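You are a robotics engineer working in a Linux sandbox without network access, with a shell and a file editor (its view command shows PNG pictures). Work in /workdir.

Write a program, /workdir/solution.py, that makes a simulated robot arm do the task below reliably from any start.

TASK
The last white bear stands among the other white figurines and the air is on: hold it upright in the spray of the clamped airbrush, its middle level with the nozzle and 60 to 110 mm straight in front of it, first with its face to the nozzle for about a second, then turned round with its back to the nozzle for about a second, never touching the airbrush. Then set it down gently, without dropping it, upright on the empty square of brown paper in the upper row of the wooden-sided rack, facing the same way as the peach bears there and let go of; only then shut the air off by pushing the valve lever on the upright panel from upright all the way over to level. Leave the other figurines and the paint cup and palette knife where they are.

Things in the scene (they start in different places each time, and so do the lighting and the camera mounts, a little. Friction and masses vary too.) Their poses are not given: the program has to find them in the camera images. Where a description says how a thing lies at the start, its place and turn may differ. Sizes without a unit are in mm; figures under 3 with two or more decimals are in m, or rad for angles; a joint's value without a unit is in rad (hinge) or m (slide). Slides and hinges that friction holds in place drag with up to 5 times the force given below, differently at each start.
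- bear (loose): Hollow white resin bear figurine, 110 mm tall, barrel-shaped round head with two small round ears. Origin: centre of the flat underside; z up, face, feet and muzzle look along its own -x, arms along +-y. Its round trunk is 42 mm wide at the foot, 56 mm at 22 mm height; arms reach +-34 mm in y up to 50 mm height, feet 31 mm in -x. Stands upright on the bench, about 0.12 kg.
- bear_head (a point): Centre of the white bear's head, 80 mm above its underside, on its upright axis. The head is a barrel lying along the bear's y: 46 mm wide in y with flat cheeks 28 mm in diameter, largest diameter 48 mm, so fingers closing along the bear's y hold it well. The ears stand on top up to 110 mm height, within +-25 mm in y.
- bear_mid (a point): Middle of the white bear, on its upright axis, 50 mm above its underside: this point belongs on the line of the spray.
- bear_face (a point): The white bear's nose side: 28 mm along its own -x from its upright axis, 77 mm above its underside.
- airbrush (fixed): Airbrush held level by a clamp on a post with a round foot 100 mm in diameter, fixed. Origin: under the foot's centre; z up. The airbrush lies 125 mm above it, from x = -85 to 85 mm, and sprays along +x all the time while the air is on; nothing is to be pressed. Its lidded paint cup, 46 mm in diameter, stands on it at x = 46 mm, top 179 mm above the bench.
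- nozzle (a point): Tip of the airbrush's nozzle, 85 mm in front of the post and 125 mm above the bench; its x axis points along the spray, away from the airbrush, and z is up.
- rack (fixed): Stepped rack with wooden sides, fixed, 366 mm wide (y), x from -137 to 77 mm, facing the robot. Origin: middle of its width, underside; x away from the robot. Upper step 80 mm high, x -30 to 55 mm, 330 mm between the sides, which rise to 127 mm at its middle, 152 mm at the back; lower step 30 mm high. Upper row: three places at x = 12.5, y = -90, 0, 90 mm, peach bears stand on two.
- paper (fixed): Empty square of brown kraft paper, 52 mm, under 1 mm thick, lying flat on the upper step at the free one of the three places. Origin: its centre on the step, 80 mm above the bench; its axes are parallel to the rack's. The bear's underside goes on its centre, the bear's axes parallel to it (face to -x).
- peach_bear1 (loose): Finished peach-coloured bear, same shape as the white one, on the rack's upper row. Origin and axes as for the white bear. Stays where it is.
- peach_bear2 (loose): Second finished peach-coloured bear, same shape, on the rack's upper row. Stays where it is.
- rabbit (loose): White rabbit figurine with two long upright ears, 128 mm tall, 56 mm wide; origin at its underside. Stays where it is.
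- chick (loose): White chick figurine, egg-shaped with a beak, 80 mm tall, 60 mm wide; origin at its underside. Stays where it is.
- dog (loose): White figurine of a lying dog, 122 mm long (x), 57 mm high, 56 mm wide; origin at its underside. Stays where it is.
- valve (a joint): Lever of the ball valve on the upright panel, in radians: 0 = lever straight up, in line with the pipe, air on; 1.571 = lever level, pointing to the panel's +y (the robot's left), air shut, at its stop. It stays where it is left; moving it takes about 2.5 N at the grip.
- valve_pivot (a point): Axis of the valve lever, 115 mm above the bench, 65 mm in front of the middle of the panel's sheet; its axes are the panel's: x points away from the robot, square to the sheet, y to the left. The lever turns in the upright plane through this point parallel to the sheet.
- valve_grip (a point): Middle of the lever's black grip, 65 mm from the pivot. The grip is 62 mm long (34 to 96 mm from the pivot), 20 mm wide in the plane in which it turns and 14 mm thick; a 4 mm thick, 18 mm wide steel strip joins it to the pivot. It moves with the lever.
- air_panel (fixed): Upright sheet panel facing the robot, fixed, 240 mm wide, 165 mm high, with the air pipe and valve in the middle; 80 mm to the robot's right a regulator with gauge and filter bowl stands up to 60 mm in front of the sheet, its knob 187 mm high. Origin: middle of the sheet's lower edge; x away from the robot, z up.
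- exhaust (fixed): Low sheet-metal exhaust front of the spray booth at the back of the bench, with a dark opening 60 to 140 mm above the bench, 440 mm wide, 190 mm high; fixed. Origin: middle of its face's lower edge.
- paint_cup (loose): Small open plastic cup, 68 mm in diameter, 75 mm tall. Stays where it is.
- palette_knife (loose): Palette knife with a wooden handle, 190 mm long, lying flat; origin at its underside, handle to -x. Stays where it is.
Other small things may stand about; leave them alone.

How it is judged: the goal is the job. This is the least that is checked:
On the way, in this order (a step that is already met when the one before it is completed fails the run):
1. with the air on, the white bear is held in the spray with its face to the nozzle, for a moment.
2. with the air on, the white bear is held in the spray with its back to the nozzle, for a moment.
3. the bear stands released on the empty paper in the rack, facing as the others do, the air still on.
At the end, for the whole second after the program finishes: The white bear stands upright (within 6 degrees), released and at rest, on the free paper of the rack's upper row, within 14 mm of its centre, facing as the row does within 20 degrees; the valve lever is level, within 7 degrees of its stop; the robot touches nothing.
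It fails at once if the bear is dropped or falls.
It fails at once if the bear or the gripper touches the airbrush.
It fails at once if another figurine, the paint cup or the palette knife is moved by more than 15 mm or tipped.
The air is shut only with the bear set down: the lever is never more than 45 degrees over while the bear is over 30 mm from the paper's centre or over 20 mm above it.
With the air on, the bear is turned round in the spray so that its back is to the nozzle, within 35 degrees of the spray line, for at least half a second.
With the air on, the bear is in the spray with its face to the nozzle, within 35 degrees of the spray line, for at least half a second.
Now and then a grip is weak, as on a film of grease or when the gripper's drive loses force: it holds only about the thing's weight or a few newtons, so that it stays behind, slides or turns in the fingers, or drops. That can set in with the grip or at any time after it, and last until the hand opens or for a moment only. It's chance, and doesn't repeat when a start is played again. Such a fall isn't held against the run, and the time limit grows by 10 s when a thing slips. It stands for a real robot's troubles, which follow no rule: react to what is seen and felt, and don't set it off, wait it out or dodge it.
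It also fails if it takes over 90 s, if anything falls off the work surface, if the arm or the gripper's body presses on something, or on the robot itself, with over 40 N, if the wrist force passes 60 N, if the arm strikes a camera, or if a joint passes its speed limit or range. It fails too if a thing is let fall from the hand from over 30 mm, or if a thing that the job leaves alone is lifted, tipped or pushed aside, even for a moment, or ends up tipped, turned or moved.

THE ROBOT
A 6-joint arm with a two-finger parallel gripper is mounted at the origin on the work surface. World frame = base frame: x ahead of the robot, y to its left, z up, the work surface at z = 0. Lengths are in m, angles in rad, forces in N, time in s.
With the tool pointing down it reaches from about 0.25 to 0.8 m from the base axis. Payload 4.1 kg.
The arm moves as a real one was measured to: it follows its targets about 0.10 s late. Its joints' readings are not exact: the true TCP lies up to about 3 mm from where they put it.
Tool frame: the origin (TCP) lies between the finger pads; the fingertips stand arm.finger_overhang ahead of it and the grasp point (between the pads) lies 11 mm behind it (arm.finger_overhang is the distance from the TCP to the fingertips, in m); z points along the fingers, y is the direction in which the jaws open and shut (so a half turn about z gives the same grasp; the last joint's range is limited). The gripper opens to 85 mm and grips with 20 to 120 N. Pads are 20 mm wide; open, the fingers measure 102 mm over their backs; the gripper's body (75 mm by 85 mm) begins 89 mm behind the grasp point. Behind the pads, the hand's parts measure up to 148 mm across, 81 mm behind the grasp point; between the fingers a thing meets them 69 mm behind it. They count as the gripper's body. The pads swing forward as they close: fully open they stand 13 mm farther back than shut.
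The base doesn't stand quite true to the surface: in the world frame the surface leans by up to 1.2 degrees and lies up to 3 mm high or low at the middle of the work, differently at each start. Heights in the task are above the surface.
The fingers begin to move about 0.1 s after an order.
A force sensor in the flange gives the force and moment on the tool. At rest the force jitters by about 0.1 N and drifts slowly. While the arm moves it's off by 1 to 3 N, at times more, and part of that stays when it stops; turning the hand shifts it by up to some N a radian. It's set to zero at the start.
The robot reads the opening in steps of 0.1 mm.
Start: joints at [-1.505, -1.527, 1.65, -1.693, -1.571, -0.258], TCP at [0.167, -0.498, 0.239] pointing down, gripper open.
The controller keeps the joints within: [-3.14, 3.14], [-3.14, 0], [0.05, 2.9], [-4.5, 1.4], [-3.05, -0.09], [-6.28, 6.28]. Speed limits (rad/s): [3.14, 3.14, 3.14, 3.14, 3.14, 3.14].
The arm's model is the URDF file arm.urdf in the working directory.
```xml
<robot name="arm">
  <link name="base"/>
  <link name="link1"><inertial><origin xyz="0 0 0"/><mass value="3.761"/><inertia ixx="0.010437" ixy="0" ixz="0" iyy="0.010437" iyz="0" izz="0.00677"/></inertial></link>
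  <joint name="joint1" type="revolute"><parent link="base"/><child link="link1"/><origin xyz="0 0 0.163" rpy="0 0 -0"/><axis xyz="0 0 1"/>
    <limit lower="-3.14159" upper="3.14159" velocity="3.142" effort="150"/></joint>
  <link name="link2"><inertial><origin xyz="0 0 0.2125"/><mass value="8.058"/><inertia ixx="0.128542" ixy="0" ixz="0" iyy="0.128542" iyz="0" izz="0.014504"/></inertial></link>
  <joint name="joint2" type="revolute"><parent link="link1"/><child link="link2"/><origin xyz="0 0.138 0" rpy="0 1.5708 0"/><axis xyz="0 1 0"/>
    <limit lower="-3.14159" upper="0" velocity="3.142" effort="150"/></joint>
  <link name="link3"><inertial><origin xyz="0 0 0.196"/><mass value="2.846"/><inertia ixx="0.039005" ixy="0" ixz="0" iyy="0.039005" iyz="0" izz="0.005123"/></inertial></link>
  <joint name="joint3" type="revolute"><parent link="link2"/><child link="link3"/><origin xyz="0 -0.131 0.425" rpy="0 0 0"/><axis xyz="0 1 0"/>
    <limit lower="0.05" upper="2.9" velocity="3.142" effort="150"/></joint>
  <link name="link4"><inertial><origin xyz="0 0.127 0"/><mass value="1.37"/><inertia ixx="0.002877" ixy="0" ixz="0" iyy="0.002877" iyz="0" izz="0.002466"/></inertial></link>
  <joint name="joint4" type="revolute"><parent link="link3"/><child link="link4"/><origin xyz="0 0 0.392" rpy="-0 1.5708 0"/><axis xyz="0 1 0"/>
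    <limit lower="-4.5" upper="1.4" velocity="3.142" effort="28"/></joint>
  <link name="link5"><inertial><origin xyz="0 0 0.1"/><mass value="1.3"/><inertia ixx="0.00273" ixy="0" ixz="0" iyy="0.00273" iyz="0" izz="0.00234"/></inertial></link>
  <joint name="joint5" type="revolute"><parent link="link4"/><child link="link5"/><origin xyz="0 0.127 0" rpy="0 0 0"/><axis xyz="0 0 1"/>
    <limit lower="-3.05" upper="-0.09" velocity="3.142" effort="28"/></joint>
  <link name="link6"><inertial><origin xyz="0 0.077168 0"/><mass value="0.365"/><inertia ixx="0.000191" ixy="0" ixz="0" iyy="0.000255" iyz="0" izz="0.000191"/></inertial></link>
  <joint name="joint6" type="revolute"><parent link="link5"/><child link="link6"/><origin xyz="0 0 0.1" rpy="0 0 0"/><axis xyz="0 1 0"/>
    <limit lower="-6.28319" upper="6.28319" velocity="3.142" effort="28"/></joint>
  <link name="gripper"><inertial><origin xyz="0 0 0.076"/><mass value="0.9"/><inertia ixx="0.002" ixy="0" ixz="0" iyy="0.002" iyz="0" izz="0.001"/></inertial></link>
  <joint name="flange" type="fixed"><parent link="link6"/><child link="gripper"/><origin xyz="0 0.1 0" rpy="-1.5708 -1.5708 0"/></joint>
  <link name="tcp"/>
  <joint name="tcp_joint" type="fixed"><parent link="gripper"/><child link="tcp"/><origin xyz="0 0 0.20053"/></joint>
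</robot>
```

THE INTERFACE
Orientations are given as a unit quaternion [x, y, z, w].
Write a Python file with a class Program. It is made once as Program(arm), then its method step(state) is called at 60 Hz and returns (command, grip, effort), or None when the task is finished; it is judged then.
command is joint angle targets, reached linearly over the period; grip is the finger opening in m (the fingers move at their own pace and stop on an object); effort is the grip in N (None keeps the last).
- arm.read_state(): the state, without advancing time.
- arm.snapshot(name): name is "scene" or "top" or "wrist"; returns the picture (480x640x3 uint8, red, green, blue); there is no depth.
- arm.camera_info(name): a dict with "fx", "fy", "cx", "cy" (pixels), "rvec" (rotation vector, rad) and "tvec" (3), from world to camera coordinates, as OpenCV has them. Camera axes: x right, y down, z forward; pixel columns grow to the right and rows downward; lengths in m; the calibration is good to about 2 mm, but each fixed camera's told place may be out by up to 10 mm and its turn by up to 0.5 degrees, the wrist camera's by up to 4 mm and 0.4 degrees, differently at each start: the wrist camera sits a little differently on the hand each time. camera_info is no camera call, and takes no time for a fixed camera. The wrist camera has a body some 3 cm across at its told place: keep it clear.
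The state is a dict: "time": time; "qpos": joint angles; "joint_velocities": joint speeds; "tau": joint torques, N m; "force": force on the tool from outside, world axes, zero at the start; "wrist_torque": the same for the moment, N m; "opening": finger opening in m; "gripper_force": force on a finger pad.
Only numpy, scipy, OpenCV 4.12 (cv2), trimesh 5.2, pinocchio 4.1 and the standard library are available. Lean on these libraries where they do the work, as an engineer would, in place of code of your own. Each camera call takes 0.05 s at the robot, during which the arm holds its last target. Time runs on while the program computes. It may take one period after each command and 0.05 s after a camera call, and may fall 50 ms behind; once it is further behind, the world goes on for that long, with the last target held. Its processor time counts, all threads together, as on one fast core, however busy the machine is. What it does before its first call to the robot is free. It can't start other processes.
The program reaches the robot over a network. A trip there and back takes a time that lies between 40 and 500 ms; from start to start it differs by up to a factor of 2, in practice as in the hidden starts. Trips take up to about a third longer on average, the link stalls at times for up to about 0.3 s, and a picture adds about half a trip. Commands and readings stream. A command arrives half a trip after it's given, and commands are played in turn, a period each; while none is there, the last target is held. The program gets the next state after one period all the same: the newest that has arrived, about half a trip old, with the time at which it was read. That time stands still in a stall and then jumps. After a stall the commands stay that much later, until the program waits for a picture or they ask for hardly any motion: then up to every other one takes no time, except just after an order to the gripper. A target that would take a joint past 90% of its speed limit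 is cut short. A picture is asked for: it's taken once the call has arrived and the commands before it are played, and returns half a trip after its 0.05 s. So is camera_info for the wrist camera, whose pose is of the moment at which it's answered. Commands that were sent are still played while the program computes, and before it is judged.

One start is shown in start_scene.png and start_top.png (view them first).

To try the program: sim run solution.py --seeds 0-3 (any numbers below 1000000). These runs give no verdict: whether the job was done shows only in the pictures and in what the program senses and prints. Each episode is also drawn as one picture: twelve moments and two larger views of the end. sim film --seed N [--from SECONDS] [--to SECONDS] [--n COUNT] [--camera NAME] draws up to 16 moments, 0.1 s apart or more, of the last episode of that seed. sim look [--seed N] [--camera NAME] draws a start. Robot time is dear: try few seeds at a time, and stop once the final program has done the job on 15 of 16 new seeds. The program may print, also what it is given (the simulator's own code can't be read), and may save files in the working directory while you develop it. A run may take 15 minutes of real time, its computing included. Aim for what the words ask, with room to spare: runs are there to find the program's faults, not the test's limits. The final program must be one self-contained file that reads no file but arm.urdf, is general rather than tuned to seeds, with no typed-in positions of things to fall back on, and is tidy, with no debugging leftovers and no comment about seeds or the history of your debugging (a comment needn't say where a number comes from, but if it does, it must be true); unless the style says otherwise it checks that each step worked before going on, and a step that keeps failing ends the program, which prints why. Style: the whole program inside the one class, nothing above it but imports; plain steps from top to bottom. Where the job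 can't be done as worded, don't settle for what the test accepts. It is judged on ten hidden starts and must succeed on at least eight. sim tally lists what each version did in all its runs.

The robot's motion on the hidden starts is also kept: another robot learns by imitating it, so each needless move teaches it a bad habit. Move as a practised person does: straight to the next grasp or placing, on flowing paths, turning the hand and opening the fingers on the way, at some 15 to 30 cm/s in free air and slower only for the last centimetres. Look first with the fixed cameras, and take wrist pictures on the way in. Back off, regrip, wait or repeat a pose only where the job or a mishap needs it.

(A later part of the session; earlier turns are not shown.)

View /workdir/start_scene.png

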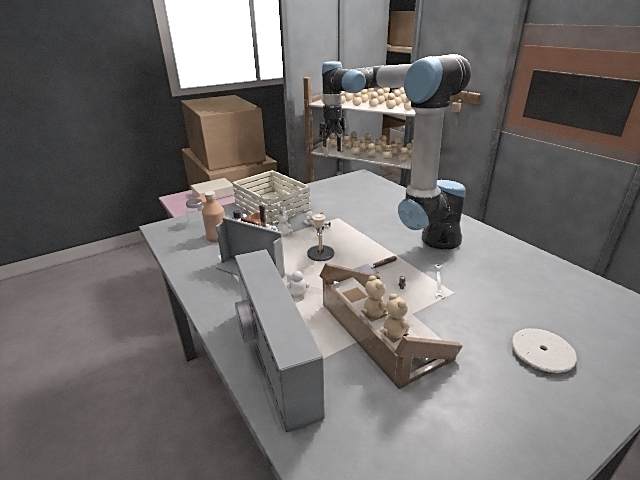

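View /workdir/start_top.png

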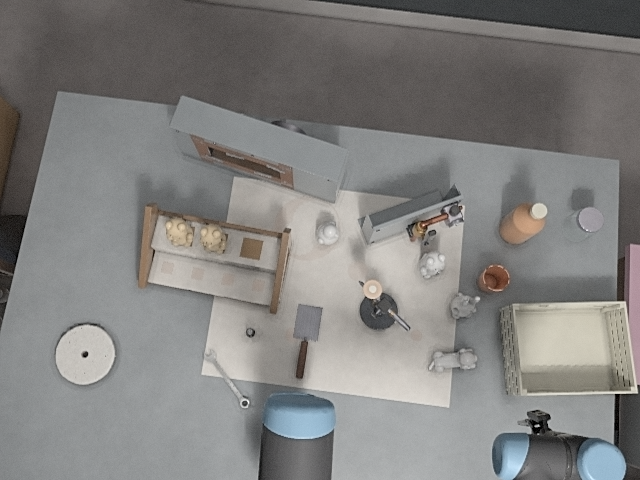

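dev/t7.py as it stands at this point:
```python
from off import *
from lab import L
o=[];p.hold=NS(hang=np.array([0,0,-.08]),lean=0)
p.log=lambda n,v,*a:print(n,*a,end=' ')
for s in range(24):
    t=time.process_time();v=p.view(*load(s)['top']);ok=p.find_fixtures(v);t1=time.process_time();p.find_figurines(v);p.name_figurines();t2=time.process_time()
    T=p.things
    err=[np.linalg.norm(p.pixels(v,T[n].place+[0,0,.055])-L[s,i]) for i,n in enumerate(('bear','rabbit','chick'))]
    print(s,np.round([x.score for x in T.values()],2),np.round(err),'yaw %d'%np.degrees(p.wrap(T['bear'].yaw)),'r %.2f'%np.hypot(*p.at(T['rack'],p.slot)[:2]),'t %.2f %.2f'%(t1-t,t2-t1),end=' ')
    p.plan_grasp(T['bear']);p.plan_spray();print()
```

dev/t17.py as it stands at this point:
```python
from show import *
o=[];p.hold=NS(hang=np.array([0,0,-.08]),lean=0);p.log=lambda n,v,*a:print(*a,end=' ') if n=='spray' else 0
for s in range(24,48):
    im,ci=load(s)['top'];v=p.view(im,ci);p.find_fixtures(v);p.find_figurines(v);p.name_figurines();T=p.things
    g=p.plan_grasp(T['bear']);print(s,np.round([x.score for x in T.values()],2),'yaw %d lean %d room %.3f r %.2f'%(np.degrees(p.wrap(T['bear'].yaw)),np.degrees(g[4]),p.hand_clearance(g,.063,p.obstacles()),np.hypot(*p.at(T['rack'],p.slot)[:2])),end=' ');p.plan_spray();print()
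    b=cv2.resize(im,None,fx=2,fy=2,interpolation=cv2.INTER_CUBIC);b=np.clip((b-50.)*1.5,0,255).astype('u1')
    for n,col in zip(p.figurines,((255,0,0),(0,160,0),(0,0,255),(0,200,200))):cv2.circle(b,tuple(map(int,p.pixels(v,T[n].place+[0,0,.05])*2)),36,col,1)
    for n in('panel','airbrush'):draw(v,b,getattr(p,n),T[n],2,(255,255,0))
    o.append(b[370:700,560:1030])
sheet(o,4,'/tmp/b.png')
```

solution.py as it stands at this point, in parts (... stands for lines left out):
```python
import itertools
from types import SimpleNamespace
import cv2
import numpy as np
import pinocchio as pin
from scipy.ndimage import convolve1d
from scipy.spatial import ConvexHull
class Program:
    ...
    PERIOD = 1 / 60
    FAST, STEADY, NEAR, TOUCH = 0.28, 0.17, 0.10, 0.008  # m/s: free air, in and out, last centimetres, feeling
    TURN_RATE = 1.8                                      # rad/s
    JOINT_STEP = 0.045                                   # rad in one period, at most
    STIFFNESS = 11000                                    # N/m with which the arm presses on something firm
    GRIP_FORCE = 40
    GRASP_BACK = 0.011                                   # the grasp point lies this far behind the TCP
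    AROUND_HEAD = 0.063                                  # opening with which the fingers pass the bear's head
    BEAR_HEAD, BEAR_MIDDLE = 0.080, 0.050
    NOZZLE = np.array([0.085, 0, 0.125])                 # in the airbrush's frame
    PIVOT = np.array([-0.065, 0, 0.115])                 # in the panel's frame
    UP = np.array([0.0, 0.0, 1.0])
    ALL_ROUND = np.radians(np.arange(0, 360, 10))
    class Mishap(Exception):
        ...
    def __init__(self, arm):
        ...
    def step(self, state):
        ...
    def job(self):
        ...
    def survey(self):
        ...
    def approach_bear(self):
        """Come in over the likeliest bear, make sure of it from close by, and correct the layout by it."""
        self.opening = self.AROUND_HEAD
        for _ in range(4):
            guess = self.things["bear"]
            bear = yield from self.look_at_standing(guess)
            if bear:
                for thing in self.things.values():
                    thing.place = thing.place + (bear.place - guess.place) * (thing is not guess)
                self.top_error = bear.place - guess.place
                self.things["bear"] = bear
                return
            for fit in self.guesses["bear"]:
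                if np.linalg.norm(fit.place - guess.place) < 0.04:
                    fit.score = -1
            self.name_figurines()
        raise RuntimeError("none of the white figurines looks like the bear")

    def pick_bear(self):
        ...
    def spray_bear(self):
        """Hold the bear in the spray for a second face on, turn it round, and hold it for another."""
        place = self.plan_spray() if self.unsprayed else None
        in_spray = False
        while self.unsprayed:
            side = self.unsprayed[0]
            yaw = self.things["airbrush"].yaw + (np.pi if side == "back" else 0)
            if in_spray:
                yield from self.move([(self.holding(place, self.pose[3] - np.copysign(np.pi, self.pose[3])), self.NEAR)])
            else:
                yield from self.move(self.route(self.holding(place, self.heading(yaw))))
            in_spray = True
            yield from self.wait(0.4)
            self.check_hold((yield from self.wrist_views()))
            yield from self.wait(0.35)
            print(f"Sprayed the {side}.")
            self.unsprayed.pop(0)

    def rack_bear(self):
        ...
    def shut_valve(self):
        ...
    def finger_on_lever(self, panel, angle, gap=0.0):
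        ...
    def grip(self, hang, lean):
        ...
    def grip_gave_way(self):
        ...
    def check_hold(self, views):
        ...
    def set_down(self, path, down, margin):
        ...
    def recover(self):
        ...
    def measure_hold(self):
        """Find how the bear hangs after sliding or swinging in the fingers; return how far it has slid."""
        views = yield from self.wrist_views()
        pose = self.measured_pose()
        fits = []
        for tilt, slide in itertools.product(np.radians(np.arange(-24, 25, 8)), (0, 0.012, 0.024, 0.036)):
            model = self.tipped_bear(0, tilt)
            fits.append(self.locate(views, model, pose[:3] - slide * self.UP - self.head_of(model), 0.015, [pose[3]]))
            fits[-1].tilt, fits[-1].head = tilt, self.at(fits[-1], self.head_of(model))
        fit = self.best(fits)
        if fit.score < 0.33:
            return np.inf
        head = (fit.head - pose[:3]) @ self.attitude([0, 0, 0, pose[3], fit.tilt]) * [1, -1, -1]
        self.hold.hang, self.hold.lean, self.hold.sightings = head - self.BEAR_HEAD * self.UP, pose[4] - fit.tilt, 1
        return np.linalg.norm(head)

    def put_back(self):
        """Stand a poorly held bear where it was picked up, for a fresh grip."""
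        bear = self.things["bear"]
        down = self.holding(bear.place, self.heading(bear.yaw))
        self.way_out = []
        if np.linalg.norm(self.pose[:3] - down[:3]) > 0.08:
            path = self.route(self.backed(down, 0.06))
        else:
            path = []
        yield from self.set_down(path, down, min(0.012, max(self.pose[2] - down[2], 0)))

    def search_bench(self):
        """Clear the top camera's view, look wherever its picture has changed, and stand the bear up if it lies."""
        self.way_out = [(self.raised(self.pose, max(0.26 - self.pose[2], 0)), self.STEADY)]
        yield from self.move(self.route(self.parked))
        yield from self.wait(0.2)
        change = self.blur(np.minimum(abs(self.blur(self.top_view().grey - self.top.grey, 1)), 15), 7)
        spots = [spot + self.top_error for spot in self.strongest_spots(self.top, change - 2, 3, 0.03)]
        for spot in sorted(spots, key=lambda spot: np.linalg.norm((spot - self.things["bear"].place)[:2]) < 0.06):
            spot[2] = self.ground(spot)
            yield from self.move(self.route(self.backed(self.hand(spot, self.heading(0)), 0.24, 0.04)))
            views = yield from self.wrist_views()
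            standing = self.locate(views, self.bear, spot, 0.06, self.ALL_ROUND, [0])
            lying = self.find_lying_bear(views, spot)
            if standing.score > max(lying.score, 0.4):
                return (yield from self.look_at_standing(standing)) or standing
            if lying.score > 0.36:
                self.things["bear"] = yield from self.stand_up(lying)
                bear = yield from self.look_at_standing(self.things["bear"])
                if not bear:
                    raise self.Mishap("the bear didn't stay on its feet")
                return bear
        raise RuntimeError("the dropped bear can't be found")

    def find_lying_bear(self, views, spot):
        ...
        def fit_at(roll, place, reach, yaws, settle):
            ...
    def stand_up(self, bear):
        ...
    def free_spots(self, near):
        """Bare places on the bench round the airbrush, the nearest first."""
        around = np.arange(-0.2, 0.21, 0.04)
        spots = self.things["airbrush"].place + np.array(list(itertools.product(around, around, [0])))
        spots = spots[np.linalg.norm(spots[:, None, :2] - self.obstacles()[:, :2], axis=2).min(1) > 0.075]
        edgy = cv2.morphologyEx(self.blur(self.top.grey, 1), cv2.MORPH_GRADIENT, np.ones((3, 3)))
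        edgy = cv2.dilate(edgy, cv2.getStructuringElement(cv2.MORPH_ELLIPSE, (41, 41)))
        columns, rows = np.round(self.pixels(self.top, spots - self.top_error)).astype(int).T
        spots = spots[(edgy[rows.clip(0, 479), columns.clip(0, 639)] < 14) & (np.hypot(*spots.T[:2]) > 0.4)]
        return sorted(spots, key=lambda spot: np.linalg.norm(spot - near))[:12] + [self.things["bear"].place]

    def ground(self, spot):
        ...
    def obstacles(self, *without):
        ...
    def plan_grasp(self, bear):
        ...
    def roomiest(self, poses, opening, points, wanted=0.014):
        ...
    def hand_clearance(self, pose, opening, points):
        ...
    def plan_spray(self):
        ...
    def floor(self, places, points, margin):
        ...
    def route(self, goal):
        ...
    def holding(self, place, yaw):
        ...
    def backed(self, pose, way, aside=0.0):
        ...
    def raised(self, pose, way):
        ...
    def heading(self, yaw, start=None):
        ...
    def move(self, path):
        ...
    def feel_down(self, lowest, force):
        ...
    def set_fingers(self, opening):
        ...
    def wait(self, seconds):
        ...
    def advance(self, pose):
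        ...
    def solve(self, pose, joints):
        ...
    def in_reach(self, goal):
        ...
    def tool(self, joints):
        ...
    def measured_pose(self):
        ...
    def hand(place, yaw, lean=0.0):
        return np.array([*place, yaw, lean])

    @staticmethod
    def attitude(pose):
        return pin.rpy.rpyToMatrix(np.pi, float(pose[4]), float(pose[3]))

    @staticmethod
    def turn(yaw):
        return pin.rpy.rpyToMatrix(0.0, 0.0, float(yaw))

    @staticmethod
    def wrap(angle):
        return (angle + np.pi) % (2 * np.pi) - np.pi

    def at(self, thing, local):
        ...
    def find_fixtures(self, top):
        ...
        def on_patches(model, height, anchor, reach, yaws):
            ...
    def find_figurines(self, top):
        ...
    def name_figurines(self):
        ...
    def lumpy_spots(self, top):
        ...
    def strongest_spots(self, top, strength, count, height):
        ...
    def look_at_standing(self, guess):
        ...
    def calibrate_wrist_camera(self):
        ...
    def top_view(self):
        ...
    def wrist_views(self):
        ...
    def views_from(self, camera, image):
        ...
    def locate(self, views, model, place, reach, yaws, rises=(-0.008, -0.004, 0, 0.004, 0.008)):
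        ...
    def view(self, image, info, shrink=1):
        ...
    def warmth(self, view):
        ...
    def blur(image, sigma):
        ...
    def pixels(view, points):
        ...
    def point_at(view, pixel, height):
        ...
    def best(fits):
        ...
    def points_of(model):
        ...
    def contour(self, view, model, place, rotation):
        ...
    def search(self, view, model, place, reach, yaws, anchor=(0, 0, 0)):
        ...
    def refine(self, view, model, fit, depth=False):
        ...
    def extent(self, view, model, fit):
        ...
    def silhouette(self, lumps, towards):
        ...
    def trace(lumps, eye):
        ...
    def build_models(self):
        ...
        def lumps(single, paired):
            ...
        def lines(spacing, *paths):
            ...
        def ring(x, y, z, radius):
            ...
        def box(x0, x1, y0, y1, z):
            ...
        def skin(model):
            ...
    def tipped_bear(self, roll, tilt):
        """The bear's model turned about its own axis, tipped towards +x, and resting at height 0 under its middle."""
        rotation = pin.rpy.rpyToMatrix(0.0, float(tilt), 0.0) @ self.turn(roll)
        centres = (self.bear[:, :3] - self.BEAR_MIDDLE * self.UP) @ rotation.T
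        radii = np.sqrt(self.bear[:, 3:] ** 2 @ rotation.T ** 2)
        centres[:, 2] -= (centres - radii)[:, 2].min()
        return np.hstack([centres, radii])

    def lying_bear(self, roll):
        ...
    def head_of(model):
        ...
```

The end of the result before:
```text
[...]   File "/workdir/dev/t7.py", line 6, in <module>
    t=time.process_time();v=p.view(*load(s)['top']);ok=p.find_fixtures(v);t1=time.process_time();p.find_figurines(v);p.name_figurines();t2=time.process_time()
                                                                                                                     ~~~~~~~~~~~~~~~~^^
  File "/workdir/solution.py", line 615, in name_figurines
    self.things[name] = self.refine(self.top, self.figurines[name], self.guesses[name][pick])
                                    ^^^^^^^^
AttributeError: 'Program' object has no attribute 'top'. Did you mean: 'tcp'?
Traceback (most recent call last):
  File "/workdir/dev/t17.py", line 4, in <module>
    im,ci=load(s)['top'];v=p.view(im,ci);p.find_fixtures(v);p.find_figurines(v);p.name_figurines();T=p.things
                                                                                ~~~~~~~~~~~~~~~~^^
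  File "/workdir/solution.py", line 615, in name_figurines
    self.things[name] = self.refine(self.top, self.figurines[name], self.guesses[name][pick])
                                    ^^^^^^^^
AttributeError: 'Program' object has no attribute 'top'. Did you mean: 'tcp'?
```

```bash
cd /workdir; python3 - <<'E'
s=open('solution.py').read()
def sub(a,b,new):
    global s
    i=s.index(a);j=s.index(b,i);s=s[:i]+new+s[j:]
def rep(a,b):
    global s
    assert a in s,a
    s=s.replace(a,b)
sub("                for thing in self.things.values():","                return\n",'''                self.top_error = bear.place - guess.place
                for thing in self.things.values():
                    thing.place = thing.place + self.top_error
                self.things["bear"], self.first_place = bear, bear.place
''')
rep("(spot - self.things[\"bear\"].place)[:2]) < 0.06","spot - self.first_place) < 0.06")
rep("np.linalg.norm(spot - self.first_place) < 0.06","np.linalg.norm(spot - self.first_place) < 0.06")
rep('[:12] + [self.things["bear"].place]','[:12] + [self.first_place]')
sub('            side = self.unsprayed[0]','            in_spray = True','''            side = self.unsprayed[0]
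            if in_spray:
                path = [(self.holding(place, self.pose[3] - np.copysign(np.pi, self.pose[3])), self.NEAR)]
            else:
                path = self.route(self.holding(place, self.heading(self.things["airbrush"].yaw + np.pi * (side == "back"))))
            yield from self.move(path)
''')
sub("        fits = []\n        for tilt, slide","    def put_back",'''
        def fit_at(tilt, slide, settle):
            model = self.tipped_bear(0, tilt)
            place = pose[:3] - slide * self.UP - self.head_of(model)
            fit = self.locate(views, model, place, 0.015, [pose[3]]) if settle else self.search(views[0], model, place, 0.015, [pose[3]])
            fit.tilt, fit.slide, fit.head = tilt, slide, self.at(fit, self.head_of(model))
            return fit

        trials = itertools.product(np.radians(np.arange(-24, 25, 6)), np.arange(0, 0.041, 0.008))
        rough = sorted((fit_at(*trial, False) for trial in trials), key=lambda fit: -fit.score)
        fit = self.best(fit_at(fit.tilt, fit.slide, True) for fit in rough[:4])
        if fit.score < 0.33:
            return np.inf
        head = (fit.head - pose[:3]) @ self.turn(pose[3], fit.tilt)
        self.hold.hang, self.hold.lean, self.hold.sightings = head - self.head_of(self.bear), pose[4] - fit.tilt, 1
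        return np.linalg.norm(head)

''')
rep('''    def turn(yaw):
        return pin.rpy.rpyToMatrix(0.0, 0.0, float(yaw))''','''    def turn(yaw, tilt=0.0):
        return pin.rpy.rpyToMatrix(0.0, float(tilt), float(yaw))''')
rep("pin.rpy.rpyToMatrix(0.0, float(tilt), 0.0) @","self.turn(0, tilt) @")
open('solution.py','w').write(s)
E
cd dev; sed -i 's/v=p.view(/v=p.top=p.view(/' t7.py t17.py;  OMP_NUM_THREADS=1 python3 t7.py | cut -c1-200; OMP_NUM_THREADS=1 python3 t17.py
```

```text
0 [0.91 0.76 0.99 0.55 0.6  0.56 0.6 ] [3. 4. 2.] yaw -18 r 0.68 t 0.49 0.37 
1 [0.9  0.71 0.95 0.61 0.78 0.64 0.53] [1. 4. 2.] yaw 34 r 0.70 t 0.30 0.37 
2 [0.98 0.77 0.88 0.54 0.88 0.67 0.64] [2. 3. 3.] yaw -14 r 0.68 t 0.41 0.31 
3 [0.95 0.76 0.81 0.54 0.83 0.7  0.62] [3. 1. 2.] yaw 17 r 0.70 t 0.32 0.30 
4 [0.82 0.86 0.86 0.54 0.37 0.55 0.42] [2. 3. 3.] yaw -12 r 0.56 t 0.30 0.32 
5 [0.94 0.67 0.98 0.58 0.74 0.69 0.6 ] [2. 2. 2.] yaw -3 r 0.68 t 0.31 0.28 
6 [0.89 0.71 0.84 0.47 0.8  0.67 0.39] [1. 3. 1.] yaw 6 r 0.57 t 0.25 0.29 
7 [0.94 0.83 0.89 0.6  0.41 0.47 0.61] [  3. 143. 144.] yaw -6 r 0.66 t 0.34 0.30 
8 [0.9  0.89 0.97 0.5  0.5  0.65 0.52] [2. 3. 2.] yaw 31 r 0.61 t 0.34 0.26 
9 [0.9  0.75 0.9  0.52 0.75 0.66 0.51] [3. 2. 3.] yaw 28 r 0.71 t 0.25 0.28 
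10 [0.86 0.72 0.95 0.57 0.54 0.58 0.47] [2. 3. 2.] yaw -9 r 0.59 t 0.32 0.32 
11 [0.76 0.84 0.91 0.47 0.5  0.66 0.48] [1. 3. 1.] yaw -12 r 0.68 t 0.34 0.24 
12 [0.91 0.67 0.86 0.4  0.6  0.59 0.39] [2. 5. 2.] yaw -32 r 0.63 t 0.26 0.29 
13 [1.09 0.77 0.89 0.53 0.72 0.76 0.58] [2. 4. 2.] yaw -5 r 0.64 t 0.36 0.29 
14 [0.91 0.7  0.74 0.51 0.65 0.73 0.49] [3. 2. 2.] yaw 32 r 0.69 t 0.38 0.25 
15 [0.98 0.59 0.81 0.53 0.48 0.66 0.47] [2. 4. 4.] yaw -15 r 0.58 t 0.45 0.28 
16 [0.85 0.72 0.87 0.44 0.48 0.63 0.35] [2. 4. 3.] yaw 2 r 0.63 t 0.33 0.25 
17 [0.97 0.79 1.06 0.53 0.88 0.64 0.48] [2. 3. 2.] yaw 0 r 0.61 t 0.26 0.29 There is no room on the spray line: the bear is held 88 mm from the nozzle, 24 mm to one side and 10 mm high.

18 [0.84 0.66 0.96 0.44 0.63 0.58 0.55] [2. 3. 3.] yaw -6 r 0.68 t 0.34 0.23 
19 [0.82 0.71 0.88 0.39 0.49 0.54 0.39] [3. 5. 1.] yaw -36 r 0.61 t 0.33 0.27 
20 [0.79 0.74 0.92 0.5  0.49 0.52 0.6 ] [2. 2. 3.] yaw 15 r 0.64 t 0.23 0.23 
21 [1.01 0.77 0.84 0.59 0.31 0.76 0.52] [ 4. 17.  4.] yaw -12 r 0.63 t 0.42 0.26 There is no room on the spray line: the bear is held 61 mm from the nozzle, 15 mm to one side and 32 mm high.

22 [0.95 0.8  0.88 0.5  0.54 0.78 0.56] [1. 3. 3.] yaw 18 r 0.62 t 0.25 0.26 
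23 [0.82 0.71 0.77 0.56 0.69 0.66 0.52] [2. 5. 3.] yaw -14 r 0.55 t 0.29 0.27 
24 [1.   0.71 0.92 0.49 0.76 0.57 0.69] yaw 9 lean 0 room 0.040 r 0.56 There is no room on the spray line: the bear is held 61 mm from the nozzle, 9 mm to one side and 0 mm high.

25 [0.84 0.67 0.75 0.44 0.32 0.96 0.28] yaw 1 lean 0 room 0.046 r 0.69 
26 [0.78 0.74 0.94 0.59 0.73 0.58 0.52] yaw 22 lean -12 room 0.014 r 0.67 
27 [0.97 0.71 0.93 0.59 0.66 0.7  0.39] yaw 2 lean -6 room 0.021 r 0.57 
28 [1.   0.8  0.79 0.66 0.38 0.7  0.49] yaw -14 lean -12 room 0.008 r 0.68 
29 [0.84 0.84 0.88 0.44 0.77 0.75 0.45] yaw -3 lean 0 room 0.056 r 0.62 
30 [0.73 0.7  0.92 0.38 0.59 0.68 0.27] yaw 15 lean 0 room 0.024 r 0.66 
31 [0.89 0.78 0.95 0.47 0.64 0.6  0.54] yaw 14 lean 0 room 0.051 r 0.65 
32 [0.99 0.75 0.87 0.51 0.58 0.63 0.45] yaw 0 lean 0 room 0.025 r 0.67 
33 [0.9  0.74 0.93 0.51 0.75 0.63 0.46] yaw -2 lean 0 room 0.016 r 0.67 
34 [0.87 0.68 0.74 0.51 0.44 0.72 0.36] yaw 20 lean 0 room 0.068 r 0.63 There is no room on the spray line: the bear is held 55 mm from the nozzle, 15 mm to one side and 6 mm high.

35 [0.81 0.75 0.9  0.49 0.73 0.88 0.51] yaw 31 lean 0 room 0.025 r 0.58 
36 [1.09 0.71 0.86 0.47 0.59 0.68 0.39] yaw 4 lean 0 room 0.039 r 0.55 
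37 [0.93 0.74 0.93 0.54 0.61 0.59 0.53] yaw 20 lean 0 room 0.035 r 0.67 
38 [0.83 0.66 0.72 0.41 0.49 0.72 0.54] yaw 20 lean 0 room 0.075 r 0.65 
39 [0.9  0.67 0.82 0.57 0.51 0.73 0.59] yaw 0 lean 0 room 0.014 r 0.71 
40 [0.87 0.77 0.93 0.53 0.58 0.51 0.48] yaw -14 lean 0 room 0.032 r 0.70 
41 [0.94 0.74 0.86 0.48 0.65 0.56 0.45] yaw 27 lean 0 room 0.018 r 0.64 
42 [1.01 0.7  0.78 0.58 0.42 0.59 0.54] yaw 21 lean 0 room 0.014 r 0.59 
43 [0.93 0.65 1.04 0.51 0.75 0.72 0.6 ] yaw 29 lean 0 room 0.024 r 0.58 
44 [0.83 0.76 0.87 0.48 0.68 0.77 0.49] yaw 36 lean 0 room 0.036 r 0.64 
45 [0.85 0.75 0.92 0.46 0.41 0.63 0.57] yaw 29 lean 0 room 0.036 r 0.66 
46 [0.85 0.7  0.94 0.5  0.49 0.6  0.49] yaw 21 lean -29 room 0.004 r 0.65 
47 [1.06 0.72 0.91 0.46 0.63 0.56 0.46] yaw -11 lean 0 room 0.025 r 0.66
```

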